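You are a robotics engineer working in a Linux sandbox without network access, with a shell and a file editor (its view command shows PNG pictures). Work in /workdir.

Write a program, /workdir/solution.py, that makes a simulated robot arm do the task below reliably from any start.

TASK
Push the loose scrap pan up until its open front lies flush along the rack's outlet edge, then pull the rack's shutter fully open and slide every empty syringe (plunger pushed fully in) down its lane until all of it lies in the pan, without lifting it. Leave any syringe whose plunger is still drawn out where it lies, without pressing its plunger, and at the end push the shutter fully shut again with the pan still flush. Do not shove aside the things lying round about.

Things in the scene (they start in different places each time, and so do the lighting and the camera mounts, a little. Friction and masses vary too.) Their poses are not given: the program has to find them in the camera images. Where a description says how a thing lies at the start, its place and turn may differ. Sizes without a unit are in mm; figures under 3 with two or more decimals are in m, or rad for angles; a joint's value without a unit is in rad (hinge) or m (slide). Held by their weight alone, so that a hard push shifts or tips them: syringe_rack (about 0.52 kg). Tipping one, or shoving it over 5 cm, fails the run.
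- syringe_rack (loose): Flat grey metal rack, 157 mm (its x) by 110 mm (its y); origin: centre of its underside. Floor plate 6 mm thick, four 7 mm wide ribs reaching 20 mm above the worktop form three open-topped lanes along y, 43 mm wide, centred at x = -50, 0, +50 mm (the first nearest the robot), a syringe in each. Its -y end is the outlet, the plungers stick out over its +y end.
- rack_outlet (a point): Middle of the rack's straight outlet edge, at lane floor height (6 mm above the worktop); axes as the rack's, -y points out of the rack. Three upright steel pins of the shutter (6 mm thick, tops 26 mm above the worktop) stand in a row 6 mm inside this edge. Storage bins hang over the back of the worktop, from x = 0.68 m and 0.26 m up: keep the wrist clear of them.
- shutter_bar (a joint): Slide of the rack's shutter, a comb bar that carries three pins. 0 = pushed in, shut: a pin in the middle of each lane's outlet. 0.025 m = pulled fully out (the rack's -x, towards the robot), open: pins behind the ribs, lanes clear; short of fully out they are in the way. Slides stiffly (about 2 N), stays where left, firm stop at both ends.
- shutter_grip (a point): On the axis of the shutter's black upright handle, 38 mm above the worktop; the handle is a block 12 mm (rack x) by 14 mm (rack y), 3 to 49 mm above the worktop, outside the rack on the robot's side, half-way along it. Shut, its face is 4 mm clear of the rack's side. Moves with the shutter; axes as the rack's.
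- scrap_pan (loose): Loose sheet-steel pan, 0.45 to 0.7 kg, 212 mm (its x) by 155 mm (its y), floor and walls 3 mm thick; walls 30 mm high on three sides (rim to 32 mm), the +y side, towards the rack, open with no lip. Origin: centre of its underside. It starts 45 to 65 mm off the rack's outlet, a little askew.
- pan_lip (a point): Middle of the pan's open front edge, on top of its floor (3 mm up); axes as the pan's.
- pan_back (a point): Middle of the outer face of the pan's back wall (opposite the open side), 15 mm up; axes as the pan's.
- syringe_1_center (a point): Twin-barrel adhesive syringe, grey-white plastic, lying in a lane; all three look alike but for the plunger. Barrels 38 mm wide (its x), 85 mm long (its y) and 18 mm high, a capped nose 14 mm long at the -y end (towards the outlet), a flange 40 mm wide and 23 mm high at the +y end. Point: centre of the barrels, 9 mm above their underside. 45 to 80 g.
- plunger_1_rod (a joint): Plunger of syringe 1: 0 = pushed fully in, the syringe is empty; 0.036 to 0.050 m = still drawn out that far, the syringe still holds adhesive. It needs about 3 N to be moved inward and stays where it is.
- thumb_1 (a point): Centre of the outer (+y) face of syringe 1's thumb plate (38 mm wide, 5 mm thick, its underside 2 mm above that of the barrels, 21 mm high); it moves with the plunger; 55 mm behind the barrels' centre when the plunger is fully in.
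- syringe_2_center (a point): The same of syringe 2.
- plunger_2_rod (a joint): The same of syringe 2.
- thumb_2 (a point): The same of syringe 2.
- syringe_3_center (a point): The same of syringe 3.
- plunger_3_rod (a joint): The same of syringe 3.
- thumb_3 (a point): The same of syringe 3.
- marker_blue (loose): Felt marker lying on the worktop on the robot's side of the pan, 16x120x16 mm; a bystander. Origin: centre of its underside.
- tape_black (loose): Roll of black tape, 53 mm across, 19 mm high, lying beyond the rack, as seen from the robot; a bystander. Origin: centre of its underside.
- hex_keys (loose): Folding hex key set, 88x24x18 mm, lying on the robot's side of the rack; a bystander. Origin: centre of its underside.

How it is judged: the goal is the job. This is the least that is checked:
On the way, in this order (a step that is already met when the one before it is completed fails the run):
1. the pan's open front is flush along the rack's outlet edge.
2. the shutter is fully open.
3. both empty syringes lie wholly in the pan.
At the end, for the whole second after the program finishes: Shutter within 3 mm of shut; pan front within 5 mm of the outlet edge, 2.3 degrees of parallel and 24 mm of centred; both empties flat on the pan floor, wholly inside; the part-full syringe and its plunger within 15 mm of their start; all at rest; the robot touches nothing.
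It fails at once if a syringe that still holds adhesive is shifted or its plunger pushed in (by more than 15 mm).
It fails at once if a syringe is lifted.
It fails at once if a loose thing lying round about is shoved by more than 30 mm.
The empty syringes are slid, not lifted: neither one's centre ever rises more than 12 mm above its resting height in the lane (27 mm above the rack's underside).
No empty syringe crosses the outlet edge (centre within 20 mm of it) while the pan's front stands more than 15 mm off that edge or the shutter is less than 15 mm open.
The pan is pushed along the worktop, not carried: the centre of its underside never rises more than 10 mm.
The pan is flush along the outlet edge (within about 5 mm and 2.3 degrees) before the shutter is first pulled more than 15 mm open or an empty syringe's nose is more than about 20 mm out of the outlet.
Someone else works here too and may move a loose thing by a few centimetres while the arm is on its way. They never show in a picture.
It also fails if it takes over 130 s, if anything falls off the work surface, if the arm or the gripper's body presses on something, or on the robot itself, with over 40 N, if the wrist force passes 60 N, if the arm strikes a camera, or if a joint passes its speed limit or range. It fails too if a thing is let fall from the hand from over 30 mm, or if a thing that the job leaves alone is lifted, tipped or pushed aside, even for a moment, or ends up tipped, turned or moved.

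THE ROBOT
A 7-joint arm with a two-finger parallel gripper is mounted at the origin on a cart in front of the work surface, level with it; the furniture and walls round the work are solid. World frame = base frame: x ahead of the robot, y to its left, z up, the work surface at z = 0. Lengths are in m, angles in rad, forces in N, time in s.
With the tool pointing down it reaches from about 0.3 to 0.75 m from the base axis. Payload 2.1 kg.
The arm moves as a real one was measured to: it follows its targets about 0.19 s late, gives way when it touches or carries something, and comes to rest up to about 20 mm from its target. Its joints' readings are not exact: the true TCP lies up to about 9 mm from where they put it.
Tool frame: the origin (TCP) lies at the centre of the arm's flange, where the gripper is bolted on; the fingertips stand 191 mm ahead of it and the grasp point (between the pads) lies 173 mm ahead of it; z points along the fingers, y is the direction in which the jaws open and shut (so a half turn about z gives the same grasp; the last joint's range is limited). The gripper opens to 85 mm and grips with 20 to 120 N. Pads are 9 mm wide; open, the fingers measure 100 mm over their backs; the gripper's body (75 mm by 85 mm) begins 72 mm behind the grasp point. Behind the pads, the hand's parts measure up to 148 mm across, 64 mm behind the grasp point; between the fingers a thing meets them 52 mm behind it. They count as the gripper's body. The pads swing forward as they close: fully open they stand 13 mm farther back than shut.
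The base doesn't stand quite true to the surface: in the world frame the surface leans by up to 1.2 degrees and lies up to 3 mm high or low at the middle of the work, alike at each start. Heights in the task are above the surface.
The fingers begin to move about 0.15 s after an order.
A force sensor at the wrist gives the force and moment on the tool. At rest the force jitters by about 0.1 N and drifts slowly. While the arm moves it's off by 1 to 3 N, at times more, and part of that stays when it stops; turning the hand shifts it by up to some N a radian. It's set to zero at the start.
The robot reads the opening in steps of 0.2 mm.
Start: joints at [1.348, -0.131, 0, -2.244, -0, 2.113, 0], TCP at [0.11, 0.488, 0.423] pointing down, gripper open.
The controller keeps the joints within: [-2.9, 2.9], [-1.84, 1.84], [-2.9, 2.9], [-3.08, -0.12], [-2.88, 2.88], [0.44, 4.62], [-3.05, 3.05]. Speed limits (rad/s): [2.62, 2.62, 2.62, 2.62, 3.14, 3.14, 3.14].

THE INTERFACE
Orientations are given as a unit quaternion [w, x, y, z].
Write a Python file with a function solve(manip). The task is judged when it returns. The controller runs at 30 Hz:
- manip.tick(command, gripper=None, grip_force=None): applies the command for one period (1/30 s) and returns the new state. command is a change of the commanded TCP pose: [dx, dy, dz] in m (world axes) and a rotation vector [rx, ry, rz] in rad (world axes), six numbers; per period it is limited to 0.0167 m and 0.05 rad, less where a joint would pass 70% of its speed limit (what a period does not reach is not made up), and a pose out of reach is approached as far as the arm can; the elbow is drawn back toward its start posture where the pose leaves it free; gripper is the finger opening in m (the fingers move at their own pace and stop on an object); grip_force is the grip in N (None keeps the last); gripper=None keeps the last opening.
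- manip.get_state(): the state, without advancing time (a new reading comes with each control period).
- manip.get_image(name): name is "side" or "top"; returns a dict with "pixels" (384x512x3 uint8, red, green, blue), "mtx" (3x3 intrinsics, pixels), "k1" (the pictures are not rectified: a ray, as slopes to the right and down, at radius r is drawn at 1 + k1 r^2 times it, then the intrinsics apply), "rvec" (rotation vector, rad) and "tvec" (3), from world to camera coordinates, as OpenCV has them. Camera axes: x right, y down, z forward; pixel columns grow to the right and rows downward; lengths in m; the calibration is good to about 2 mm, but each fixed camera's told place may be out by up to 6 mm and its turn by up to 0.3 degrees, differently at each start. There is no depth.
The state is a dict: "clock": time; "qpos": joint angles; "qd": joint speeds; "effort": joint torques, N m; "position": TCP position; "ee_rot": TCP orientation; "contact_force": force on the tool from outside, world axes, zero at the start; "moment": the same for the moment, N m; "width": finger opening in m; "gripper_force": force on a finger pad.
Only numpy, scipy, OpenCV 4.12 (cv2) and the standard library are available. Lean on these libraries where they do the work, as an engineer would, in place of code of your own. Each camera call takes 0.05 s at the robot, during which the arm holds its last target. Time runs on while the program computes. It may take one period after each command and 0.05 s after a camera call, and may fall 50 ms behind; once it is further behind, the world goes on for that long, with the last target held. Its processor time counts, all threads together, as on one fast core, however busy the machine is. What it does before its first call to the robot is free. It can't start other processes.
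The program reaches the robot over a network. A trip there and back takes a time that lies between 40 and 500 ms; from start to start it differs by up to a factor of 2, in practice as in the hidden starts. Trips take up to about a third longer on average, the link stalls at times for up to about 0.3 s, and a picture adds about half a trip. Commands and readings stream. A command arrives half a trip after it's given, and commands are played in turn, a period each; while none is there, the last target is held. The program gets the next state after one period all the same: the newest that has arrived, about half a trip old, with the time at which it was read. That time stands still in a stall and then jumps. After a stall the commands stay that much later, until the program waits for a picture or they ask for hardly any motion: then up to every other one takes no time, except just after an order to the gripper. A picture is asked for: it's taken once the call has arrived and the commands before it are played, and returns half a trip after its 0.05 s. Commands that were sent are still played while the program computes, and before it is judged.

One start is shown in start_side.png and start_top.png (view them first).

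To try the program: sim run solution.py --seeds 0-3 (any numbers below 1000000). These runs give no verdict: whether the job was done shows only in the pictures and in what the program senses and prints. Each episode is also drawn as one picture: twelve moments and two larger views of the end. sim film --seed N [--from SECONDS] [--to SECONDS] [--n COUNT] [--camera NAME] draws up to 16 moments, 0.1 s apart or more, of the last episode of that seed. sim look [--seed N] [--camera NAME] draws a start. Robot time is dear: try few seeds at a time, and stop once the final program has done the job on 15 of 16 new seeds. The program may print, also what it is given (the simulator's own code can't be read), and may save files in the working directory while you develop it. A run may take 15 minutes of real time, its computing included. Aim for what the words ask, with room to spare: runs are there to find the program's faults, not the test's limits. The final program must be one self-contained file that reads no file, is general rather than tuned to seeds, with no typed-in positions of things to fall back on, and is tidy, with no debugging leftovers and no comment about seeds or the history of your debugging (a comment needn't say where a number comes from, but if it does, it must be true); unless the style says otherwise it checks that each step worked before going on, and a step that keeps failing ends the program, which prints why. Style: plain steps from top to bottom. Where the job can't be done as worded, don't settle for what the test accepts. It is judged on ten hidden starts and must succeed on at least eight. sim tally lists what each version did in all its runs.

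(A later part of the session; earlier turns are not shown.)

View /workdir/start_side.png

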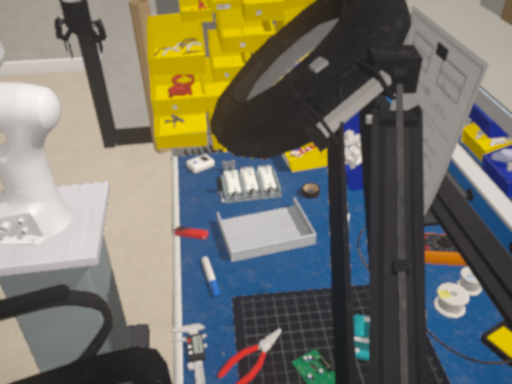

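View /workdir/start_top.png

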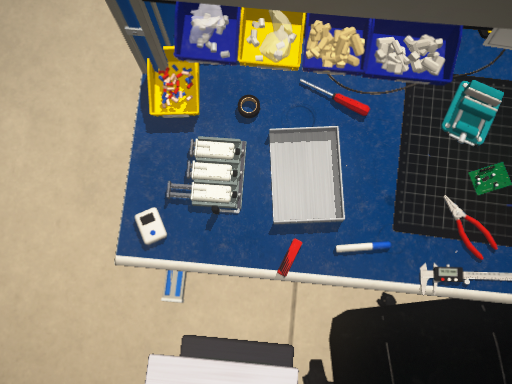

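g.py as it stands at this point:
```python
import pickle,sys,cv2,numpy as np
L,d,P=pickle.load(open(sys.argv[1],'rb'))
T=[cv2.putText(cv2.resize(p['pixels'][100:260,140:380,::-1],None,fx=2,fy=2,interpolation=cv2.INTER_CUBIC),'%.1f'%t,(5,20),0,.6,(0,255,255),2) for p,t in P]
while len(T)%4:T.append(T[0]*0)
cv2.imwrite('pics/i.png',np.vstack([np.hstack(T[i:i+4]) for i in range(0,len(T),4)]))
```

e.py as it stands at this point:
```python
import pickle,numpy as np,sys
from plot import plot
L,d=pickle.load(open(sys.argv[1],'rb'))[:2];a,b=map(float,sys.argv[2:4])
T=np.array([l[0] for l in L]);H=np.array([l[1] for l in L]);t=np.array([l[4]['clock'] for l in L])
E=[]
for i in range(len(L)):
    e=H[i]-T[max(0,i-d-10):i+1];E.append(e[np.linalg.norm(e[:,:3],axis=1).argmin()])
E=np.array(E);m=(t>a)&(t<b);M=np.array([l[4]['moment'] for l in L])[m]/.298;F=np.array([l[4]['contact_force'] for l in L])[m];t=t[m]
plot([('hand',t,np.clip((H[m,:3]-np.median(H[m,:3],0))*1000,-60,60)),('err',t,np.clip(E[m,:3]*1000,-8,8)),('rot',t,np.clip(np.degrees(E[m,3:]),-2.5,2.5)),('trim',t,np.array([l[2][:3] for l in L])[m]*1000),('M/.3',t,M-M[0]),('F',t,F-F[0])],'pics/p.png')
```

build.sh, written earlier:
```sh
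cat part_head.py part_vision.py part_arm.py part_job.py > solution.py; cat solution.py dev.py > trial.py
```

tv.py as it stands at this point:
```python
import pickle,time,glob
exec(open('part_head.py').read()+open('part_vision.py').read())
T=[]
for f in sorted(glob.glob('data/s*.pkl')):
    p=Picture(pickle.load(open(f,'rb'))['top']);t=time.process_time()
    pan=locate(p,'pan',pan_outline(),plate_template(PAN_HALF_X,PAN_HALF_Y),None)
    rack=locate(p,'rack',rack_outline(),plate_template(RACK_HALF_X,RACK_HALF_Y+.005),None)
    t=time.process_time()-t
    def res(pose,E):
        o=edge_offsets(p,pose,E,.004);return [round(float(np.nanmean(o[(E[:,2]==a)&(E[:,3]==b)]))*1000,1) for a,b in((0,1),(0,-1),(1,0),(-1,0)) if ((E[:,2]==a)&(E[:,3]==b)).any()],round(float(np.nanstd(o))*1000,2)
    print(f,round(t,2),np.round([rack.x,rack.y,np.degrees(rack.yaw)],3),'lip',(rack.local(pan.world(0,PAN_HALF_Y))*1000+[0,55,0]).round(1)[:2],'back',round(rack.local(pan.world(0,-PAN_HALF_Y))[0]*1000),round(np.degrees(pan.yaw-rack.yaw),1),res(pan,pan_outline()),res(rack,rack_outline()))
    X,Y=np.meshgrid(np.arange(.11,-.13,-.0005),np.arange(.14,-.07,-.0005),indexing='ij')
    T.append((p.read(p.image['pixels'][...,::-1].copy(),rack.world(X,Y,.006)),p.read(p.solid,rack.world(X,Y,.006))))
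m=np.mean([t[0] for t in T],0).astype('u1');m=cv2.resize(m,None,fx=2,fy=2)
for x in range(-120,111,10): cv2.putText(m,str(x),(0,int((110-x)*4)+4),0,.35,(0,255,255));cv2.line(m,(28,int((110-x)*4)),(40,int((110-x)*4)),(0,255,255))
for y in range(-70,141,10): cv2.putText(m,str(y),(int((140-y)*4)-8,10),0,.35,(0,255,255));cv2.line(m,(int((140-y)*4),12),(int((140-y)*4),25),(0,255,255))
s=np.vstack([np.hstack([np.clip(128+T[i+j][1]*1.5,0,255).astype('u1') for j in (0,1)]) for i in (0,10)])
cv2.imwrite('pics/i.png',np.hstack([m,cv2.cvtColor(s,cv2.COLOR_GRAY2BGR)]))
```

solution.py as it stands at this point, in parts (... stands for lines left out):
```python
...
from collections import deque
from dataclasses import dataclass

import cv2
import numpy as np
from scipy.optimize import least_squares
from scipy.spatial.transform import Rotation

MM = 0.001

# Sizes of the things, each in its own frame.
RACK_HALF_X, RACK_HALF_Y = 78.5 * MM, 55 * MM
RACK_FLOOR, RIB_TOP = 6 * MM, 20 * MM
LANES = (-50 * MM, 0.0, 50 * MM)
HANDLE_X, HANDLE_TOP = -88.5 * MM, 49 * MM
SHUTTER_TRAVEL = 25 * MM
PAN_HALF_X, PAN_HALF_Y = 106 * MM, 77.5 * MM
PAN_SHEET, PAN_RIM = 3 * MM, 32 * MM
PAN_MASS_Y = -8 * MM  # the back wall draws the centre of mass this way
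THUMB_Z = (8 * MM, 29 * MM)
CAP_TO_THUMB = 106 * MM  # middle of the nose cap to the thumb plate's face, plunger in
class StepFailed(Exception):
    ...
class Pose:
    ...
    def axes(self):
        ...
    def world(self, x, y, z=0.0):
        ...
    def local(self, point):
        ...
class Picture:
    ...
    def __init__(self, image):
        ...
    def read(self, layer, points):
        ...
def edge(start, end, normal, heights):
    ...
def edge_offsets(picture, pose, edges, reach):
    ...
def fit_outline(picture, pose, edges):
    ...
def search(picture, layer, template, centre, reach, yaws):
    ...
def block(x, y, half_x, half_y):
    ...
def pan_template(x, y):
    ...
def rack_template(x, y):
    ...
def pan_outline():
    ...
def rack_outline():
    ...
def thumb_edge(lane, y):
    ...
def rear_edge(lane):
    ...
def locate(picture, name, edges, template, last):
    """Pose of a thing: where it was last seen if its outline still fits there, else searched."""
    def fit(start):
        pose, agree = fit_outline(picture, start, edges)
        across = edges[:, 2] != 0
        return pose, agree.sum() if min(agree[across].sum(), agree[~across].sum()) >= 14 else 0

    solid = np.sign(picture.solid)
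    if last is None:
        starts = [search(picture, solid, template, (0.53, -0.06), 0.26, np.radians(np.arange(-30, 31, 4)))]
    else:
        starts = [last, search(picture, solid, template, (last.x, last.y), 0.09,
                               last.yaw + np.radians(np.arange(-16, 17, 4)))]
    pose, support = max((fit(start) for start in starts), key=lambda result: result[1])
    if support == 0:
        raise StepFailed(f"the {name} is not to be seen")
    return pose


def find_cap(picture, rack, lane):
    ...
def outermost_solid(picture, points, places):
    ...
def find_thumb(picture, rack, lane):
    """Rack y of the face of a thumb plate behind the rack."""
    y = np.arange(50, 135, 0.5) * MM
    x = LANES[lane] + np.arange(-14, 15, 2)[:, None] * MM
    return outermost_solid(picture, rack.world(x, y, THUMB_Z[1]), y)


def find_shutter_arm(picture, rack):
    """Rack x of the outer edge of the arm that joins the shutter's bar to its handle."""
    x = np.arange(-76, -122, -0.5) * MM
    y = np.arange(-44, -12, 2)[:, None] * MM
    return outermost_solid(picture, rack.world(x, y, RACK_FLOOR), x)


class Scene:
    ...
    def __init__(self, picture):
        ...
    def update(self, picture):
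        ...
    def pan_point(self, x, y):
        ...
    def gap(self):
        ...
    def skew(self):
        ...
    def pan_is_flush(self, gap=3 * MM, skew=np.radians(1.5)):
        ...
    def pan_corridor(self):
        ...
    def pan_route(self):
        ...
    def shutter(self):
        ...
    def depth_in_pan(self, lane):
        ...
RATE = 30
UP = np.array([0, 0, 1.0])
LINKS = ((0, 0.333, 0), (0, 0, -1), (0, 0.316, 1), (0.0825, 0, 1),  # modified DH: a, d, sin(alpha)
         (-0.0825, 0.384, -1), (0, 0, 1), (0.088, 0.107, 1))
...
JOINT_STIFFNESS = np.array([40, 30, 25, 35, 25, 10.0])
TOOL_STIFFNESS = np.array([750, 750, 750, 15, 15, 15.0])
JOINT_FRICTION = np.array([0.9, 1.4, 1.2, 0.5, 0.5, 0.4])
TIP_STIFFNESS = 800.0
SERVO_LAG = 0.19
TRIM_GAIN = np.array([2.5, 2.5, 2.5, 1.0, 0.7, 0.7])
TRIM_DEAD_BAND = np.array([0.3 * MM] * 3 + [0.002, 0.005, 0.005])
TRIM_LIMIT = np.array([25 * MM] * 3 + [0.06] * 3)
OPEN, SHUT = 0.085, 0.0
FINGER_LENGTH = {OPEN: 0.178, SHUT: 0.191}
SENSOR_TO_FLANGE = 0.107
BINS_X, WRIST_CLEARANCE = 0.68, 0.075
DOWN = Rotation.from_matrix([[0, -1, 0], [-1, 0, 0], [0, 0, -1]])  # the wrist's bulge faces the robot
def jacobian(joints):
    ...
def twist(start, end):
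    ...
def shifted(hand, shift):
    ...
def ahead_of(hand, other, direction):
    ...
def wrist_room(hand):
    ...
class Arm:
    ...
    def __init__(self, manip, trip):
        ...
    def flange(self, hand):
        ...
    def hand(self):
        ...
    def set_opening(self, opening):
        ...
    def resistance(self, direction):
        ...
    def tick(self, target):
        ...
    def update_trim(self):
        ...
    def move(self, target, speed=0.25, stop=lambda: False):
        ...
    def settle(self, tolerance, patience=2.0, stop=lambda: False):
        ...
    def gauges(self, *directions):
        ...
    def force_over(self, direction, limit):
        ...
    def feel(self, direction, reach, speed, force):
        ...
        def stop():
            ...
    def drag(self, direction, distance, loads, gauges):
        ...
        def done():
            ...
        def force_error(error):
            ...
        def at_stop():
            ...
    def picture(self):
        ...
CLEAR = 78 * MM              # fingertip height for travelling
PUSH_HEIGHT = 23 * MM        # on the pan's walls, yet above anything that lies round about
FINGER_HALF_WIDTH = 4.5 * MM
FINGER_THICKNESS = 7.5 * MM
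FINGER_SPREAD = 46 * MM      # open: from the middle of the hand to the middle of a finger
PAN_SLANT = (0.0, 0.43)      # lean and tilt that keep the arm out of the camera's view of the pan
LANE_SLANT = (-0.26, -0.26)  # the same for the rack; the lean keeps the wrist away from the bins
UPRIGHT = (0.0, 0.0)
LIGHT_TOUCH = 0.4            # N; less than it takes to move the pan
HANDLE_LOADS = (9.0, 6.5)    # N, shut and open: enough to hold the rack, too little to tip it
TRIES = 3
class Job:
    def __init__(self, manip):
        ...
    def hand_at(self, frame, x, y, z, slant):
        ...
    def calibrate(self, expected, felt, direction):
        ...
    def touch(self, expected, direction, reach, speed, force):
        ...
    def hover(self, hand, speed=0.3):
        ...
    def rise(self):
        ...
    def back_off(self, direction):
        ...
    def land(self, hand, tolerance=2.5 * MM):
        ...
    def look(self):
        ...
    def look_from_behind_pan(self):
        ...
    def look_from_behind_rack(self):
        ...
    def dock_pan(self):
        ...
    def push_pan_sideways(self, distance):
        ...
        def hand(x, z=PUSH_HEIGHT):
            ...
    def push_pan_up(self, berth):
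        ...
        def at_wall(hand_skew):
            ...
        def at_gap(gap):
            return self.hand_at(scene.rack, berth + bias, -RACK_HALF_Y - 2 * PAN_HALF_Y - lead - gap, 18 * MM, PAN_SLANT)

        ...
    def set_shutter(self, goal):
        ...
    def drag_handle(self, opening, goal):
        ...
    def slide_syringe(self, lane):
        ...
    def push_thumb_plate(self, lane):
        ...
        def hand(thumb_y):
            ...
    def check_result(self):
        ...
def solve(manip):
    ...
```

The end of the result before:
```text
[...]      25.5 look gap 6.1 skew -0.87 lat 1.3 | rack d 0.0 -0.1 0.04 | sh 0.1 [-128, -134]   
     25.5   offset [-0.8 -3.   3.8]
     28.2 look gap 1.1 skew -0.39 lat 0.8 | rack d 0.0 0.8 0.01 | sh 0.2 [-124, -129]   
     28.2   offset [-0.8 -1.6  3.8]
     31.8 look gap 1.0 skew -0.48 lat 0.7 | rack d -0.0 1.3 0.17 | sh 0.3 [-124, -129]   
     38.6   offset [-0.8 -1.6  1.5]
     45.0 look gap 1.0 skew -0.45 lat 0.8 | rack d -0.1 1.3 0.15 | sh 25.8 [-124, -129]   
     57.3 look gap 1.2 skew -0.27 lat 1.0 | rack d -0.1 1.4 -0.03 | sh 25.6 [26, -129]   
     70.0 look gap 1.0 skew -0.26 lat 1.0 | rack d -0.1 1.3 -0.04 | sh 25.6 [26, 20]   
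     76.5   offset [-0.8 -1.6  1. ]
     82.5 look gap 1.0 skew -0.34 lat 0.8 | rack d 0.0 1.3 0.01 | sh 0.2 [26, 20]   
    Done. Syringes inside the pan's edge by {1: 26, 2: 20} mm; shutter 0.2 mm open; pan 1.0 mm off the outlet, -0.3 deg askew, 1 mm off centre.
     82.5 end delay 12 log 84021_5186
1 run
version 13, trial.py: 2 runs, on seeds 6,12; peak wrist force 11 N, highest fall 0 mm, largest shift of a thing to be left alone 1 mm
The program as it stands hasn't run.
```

```bash
cd /workdir; python3 - <<'E'
s=open('part_vision.py').read()
s=s.replace("np.arange(50, 135, 0.5)","np.arange(50, 131, 0.5)").replace("np.arange(-76, -122, -0.5)","np.arange(-76, -120, -0.5)")
s=s.replace("(0.53, -0.06), 0.26, np.radians","WORK_MIDDLE, WORK_REACH, np.radians")
s=s.replace('"""Pose of a thing: where it was last seen if its outline still fits there, else searched."""','"""Pose of a thing, sought round where it was last seen, or the first time over the whole work area."""')
open('part_vision.py','w').write(s)
s=open('part_head.py').read()
s=s.replace("MM = 0.001\n","MM = 0.001\nWORK_MIDDLE, WORK_REACH = (0.53, -0.06), 0.26  # the part of the worktop that is searched\n")
open('part_head.py','w').write(s)
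s=open('part_job.py').read()
s=s.replace('''            return self.hand_at(scene.rack, berth + bias, -RACK_HALF_Y - 2 * PAN_HALF_Y - lead - gap, 18 * MM, PAN_SLANT)''','''            y = -RACK_HALF_Y - gap - 2 * PAN_HALF_Y - lead
            return self.hand_at(scene.rack, berth + bias, y, 18 * MM, PAN_SLANT)''')
open('part_job.py','w').write(s)
E
sh build.sh; awk 'length>120' solution.py; sed -n 335,525p solution.py; sim run solution.py --seeds 100-107; sim tally | tail -2
```

```text
    """Shift and rotation vector from one (position, rotation) to another."""
    return np.r_[end[0] - start[0], (end[1] * start[1].inv()).as_rotvec()]


def shifted(hand, shift):
    return np.r_[hand[:3] + shift, hand[3:]]


def ahead_of(hand, other, direction):
    """How far one hand pose lies beyond another along a direction."""
    return (hand - other)[:3] @ direction


def wrist_room(hand):
    """How much farther in x a hand pose may go before the wrist nears the bins."""
    wrist = hand[:3] + Rotation.from_euler("ZYX", hand[3:]).apply(0.35 * UP)
    return BINS_X - WRIST_CLEARANCE - wrist[0]


class Arm:
    """Fingertip control through a late, sticky arm.

    A hand pose is six numbers: the point between the fingertips, then yaw, lean and tilt
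    (about z, y and x; all zero: fingers down, jaws along x). Joint friction is fed forward,
    and what error remains is integrated away.
    """

    def __init__(self, manip, trip):
        self.manip = manip
        self.opening = OPEN
        self.state = manip.get_state()
        self.sent = (self.state["position"], Rotation.from_quat(self.state["ee_rot"], scalar_first=True))
        self.target = self.hand()
        self.trim = np.zeros(6)
        self.sliding = np.zeros(6)  # the way each joint last moved, -1 to 1
        self.aim = self.flange(self.target)
        self.under_load = None  # while dragging: turns a position error into one that holds the force
        self.delay = int((1.15 * trip + SERVO_LAG) * RATE)  # periods until a command shows in the state
        self.history = deque([(self.target, self.trim)] * (self.delay + 9), maxlen=self.delay + 9)

    def flange(self, hand):
        rotation = Rotation.from_euler("ZYX", hand[3:]) * DOWN
        return hand[:3] - rotation.apply([0, 0, FINGER_LENGTH[self.opening]]), rotation

    def hand(self):
        """The hand pose as the arm reads it."""
        rotation = Rotation.from_quat(self.state["ee_rot"], scalar_first=True)
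        tip = self.state["position"] + rotation.apply([0, 0, FINGER_LENGTH[self.opening]])
        return np.r_[tip, (rotation * DOWN.inv()).as_euler("ZYX")]

    def set_opening(self, opening):
        """Open or shut the fingers, which moves their tips along the hand."""
        growth = FINGER_LENGTH[opening] - FINGER_LENGTH[self.opening]
        shift = np.r_[self.aim[1].apply([0, 0, growth]), 0, 0, 0]
        self.opening = opening
        self.target = self.target + shift
        self.history.extend([(target + shift, trim) for target, trim in self.history])

    def resistance(self, direction):
        """Force against a movement of the fingertips; sideways it is read from the quieter moment."""
        if abs(direction[2]) > 0.7:
            return -self.state["contact_force"] @ direction
        lever = self.aim[1].apply([0, 0, SENSOR_TO_FLANGE + FINGER_LENGTH[self.opening]])
        axis = np.cross(lever, direction)
        return -self.state["moment"] @ axis / (axis @ axis)

    def tick(self, target):
        self.target = target
        self.history.append((target, self.trim))
        trim = self.trim
        self.update_trim()
        aim = self.flange(target + self.trim)
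        jac = jacobian(self.state["qpos"])
        motion = twist(self.aim, self.flange(target + trim) if self.under_load else aim)
        turn = np.linalg.solve(jac, motion)
        self.aim = aim
        self.sliding += (np.sign(turn) - self.sliding) * np.minimum(np.abs(turn) / 0.003, 0.3)
        stiffness = np.diag(JOINT_STIFFNESS) + jac.T @ np.diag(TOOL_STIFFNESS) @ jac
        lead = jac @ np.linalg.solve(stiffness, JOINT_FRICTION * self.sliding)
        command = twist(self.sent, (aim[0] + lead[:3], Rotation.from_rotvec(lead[3:]) * aim[1]))
        command /= max(1, np.linalg.norm(command[:3]) / 0.016, np.linalg.norm(command[3:]) / 0.048)
        self.sent = (self.sent[0] + command[:3], Rotation.from_rotvec(command[3:]) * self.sent[1])
        self.state = self.manip.tick(command, self.opening)

    def update_trim(self):
        """Integrate the error from the nearest target that the late reading may belong to."""
        targets = np.array([target for target, _ in self.history])[:max(9, self.delay // 2 + 9)]
        travel = np.abs(targets[-1] - targets[0])
        if travel[:3].max() > 45 * MM or travel[3:].max() > 0.1:
            return
        errors = targets - self.hand()
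        error = errors[np.linalg.norm(errors[:, :3], axis=1).argmin()]
        if self.under_load:
            error[:3] = self.under_load(error[:3])
        error -= self.trim - self.history[8][1]  # the part that is already on its way
        error -= np.clip(error, -TRIM_DEAD_BAND, TRIM_DEAD_BAND)
        self.trim = np.clip(self.trim + TRIM_GAIN * error / RATE, -TRIM_LIMIT, TRIM_LIMIT)

    def move(self, target, speed=0.25, stop=lambda: False):
        """Go straight to a hand pose. Returns False if stop() cut the move short."""
        start = self.target
        length = max(np.linalg.norm((target - start)[:3]), np.linalg.norm((target - start)[3:]) * speed / 1.1)
        ramp = min(0.2 + 1.2 * speed, np.sqrt(length / speed * (0.2 + 1.2 * speed)))
        times = np.arange(0.5, (length / speed + ramp) * RATE + 1) / RATE
        pace = np.minimum(np.minimum(times, times[::-1]), ramp + 1e-6)
        for share in np.cumsum(pace) / pace.sum():
            self.tick(start + share * (target - start))
            if stop():
                return False
        return True

    def settle(self, tolerance, patience=2.0, stop=lambda: False):
        """Hold the target until the fingertips are read to be there. Returns False if stop() came first."""
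        for count in range(self.delay + int(patience * RATE)):
            self.tick(self.target)
            if stop():
                return False
            if count >= self.delay and np.linalg.norm((self.target - self.hand())[:3]) < tolerance:
                break
        return True

    def gauges(self, *directions):
        """For each direction, a function giving the resistance beyond what it is now."""
        readings = []
        for _ in range(5):
            self.tick(self.target)
            readings.append([self.resistance(direction) for direction in directions])
        return [lambda direction=direction, zero=zero: self.resistance(direction) - zero
                for direction, zero in zip(directions, np.mean(readings, axis=0))]

    def force_over(self, direction, limit):
        """A test of whether the resistance has grown by more than a limit."""
        gauge, = self.gauges(direction)
        return lambda: gauge() > limit

    def feel(self, direction, reach, speed, force):
        """Advance until the fingertips meet something. Returns the hand pose there, or None."""
        touching = self.force_over(direction, force)
        poses = [self.hand()]

        def stop():
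            poses.append(self.hand())
            return touching()

        if self.move(shifted(self.target, reach * direction), speed, stop) and self.settle(3 * MM, 0, stop):
            return None
        return (poses[-1] + poses[-2]) / 2

    def drag(self, direction, distance, loads, gauges):
        """With the fingertips on a slide, bear down on it and take it along to its stop.

        The load changes from loads[0] to loads[1] on the way; sideways the hand gives way.
        The gauges read the resistance downward, sideways and ahead.
        """
        down_force, side_force, ahead_force = gauges
        sideways, start, free_trim, sliding = np.cross(UP, direction), self.hand(), self.trim, []

        def done():
            return ahead_of(self.hand(), start, direction)

        def force_error(error):
            load = np.interp(done(), [0, distance], loads)
            return ((error @ direction) * direction
                    + ((down_force() - load) * UP - side_force() * sideways) / TIP_STIFFNESS)

        def at_stop():
            if 0.2 * distance < done() < 0.85 * distance:
                sliding.append(ahead_force())
                return False
            stiffer = len(sliding) > 0 and done() > 0.85 * distance and ahead_force() > np.median(sliding) + 0.35
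            return stiffer or done() > distance + 4 * MM

        self.under_load = force_error
        for _ in range(self.delay):
            self.tick(self.target)
        briskly = max(0, distance - 3 * MM - ahead_of(self.target, start, direction))
        if self.move(shifted(self.target, briskly * direction), 0.012, at_stop):
            self.move(shifted(self.target, 12 * MM * direction), 0.004, at_stop)
        self.under_load = None
        self.target, self.trim = self.hand(), free_trim
        self.history.extend([(self.target, self.trim)] * self.history.maxlen)

    def picture(self):
        image = self.manip.get_image("top")
        self.history.extend([(self.target, self.trim)] * self.delay)
        self.state = self.manip.get_state()
        return Picture(image)


# ---------------------------------------------------------------- the job

seed 100: ran (103.17 s, 1.39 s of it while the program computed)
  peaks (forces smoothed over 0.04 s; joint_speed as a share of its limit): {'wrist_N': 8.52, 'joint_speed': 0.39}
  printed:
    Stopped: the pan could not be pushed flush with the rack.
seed 101: ran (90.28 s, 1.39 s of it while the program computed)
  peaks (forces smoothed over 0.04 s; joint_speed as a share of its limit): {'wrist_N': 10.02, 'joint_speed': 0.65}
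  printed:
    Done. Syringes inside the pan's edge by {2: 22, 3: 21} mm; shutter 0.0 mm open; pan 0.4 mm off the outlet, -0.1 deg askew, 1 mm off centre.
seed 102: ran (91.02 s, 1.5 s of it while the program computed)
  peaks (forces smoothed over 0.04 s; joint_speed as a share of its limit): {'wrist_N': 12.01, 'joint_speed': 0.64}
  printed:
    Done. Syringes inside the pan's edge by {2: 20, 3: 21} mm; shutter 0.5 mm open; pan 1.1 mm off the outlet, -0.3 deg askew, -2 mm off centre.
seed 103: ran (87.76 s, 1.67 s of it while the program computed)
  peaks (forces smoothed over 0.04 s; joint_speed as a share of its limit): {'wrist_N': 11.7, 'joint_speed': 0.69}
  printed:
    Done. Syringes inside the pan's edge by {1: 19, 3: 19} mm; shutter -0.3 mm open; pan -0.1 mm off the outlet, 0.0 deg askew, -1 mm off centre.
seed 104: ran (86.7 s, 1.3 s of it while the program computed)
  peaks (forces smoothed over 0.04 s; joint_speed as a share of its limit): {'wrist_N': 11.04, 'joint_speed': 0.59}
  printed:
    Done. Syringes inside the pan's edge by {1: 20, 3: 20} mm; shutter -0.0 mm open; pan -0.9 mm off the outlet, 0.0 deg askew, 1 mm off centre.
seed 105: ran (93.78 s, 1.23 s of it while the program computed)
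  peaks (forces smoothed over 0.04 s; joint_speed as a share of its limit): {'wrist_N': 12.27, 'joint_speed': 0.58}
  printed:
    Done. Syringes inside the pan's edge by {1: 20, 3: 20} mm; shutter -0.1 mm open; pan 0.9 mm off the outlet, -0.4 deg askew, -0 mm off centre.
seed 106: ran (87.18 s, 1.4 s of it while the program computed)
  peaks (forces smoothed over 0.04 s; joint_speed as a share of its limit): {'wrist_N': 10.54, 'joint_speed': 0.63}
  printed:
    Done. Syringes inside the pan's edge by {2: 22, 3: 20} mm; shutter 0.0 mm open; pan -0.4 mm off the outlet, 0.1 deg askew, 1 mm off centre.
seed 107: ran (87.1 s, 1.38 s of it while the program computed)
  peaks (forces smoothed over 0.04 s; joint_speed as a share of its limit): {'wrist_N': 10.19, 'joint_speed': 0.62}
  printed:
    Done. Syringes inside the pan's edge by {1: 21, 2: 19} mm; shutter -0.1 mm open; pan -0.6 mm off the outlet, -0.2 deg askew, 3 mm off centre.
seed 100 drawn, picture: /workdir/pics/film_46_100.png
seed 101 drawn, picture: /workdir/pics/film_46_101.png
seed 102 drawn, picture: /workdir/pics/film_46_102.png
seed 103 drawn, picture: /workdir/pics/film_46_103.png
seed 104 drawn, picture: /workdir/pics/film_46_104.png
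seed 105 drawn, picture: /workdir/pics/film_46_105.png
seed 106 drawn, picture: /workdir/pics/film_46_106.png
seed 107 drawn, picture: /workdir/pics/film_46_107.png
8 run
version 13, trial.py: 2 runs, on seeds 6,12; peak wrist force 11 N, highest fall 0 mm, largest shift of a thing to be left alone 1 mm
version 14, solution.py as it stands: 8 runs, on seeds 100-107; peak wrist force 12 N, highest fall 0 mm, largest shift of a thing to be left alone 1 mm
```

```bash
cd /workdir; sim run trial.py --seeds 100 | tee o.txt; k=$(grep -o 'log .*' o.txt | cut -c5-); python3 g.py data/r$k.pkl; python3 e.py data/r$k.pkl 5 36
```

View /workdir/pics/i.png

View /workdir/pics/p.png

```text
seed 100: ran (102.63 s, 1.02 s of it while the program computed)
  peaks (forces smoothed over 0.04 s; joint_speed as a share of its limit): {'wrist_N': 8.54, 'joint_speed': 0.39}
  printed:
      0.6 look gap 53.1 skew 5.63 lat 0.8 | rack d 0.0 0.0 0.00 | sh 0.0 [-179, -174] [ 8. 54.] [1, 2] [ 0.558 -0.045]
      5.1 look gap 52.9 skew 5.64 lat 1.2 | rack d 0.1 0.0 -0.07 | sh -0.1 [-179, -174] [-32.  54.]  
     10.6   offset [0.  0.  3.1]
     14.9   offset [3.6 0.2 3.1]
     18.7 look gap 54.9 skew 5.75 lat -8.5 | rack d 0.1 0.0 -0.07 | sh -0.1 [-181, -176] [ 4. 54.]  
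     24.4   offset [3.6 0.2 3.6]
     31.1   offset [3.8 0.2 3.6]
     35.2 look gap 51.8 skew 5.57 lat 9.3 | rack d 0.1 0.0 -0.08 | sh -0.1 [-178, -173]   
     41.1   offset [3.8 0.2 3.8]
     48.3   offset [3.9 0.2 3.8]
     52.3 look gap 48.9 skew 5.49 lat 27.1 | rack d 0.1 0.0 -0.09 | sh -0.1 [-175, -170]   
     57.9   offset [3.9 0.2 4.2]
     62.8   offset [3.9 0.2 4.2]
     67.7 look gap 54.3 skew 5.00 lat -6.4 | rack d 0.1 0.0 -0.07 | sh -0.1 [-180, -176]   
     73.5   offset [3.9 0.2 3.4]
     80.4   offset [3.8 0.2 3.4]
     84.4 look gap 51.5 skew 4.72 lat 10.7 | rack d 0.1 0.0 -0.08 | sh -0.1 [-177, -173]   
     90.2   offset [3.8 0.2 3.8]
     96.9   offset [4.1 0.2 3.8]
    101.1 look gap 49.3 skew 4.71 lat 25.8 | rack d 0.1 0.0 -0.09 | sh -0.1 [-175, -171]   
    Stopped: the pan could not be pushed flush with the rack.
    101.1 end delay 17 log 36776_5384
seed 100 drawn, picture: /workdir/pics/film_47_100.png
1 run
```

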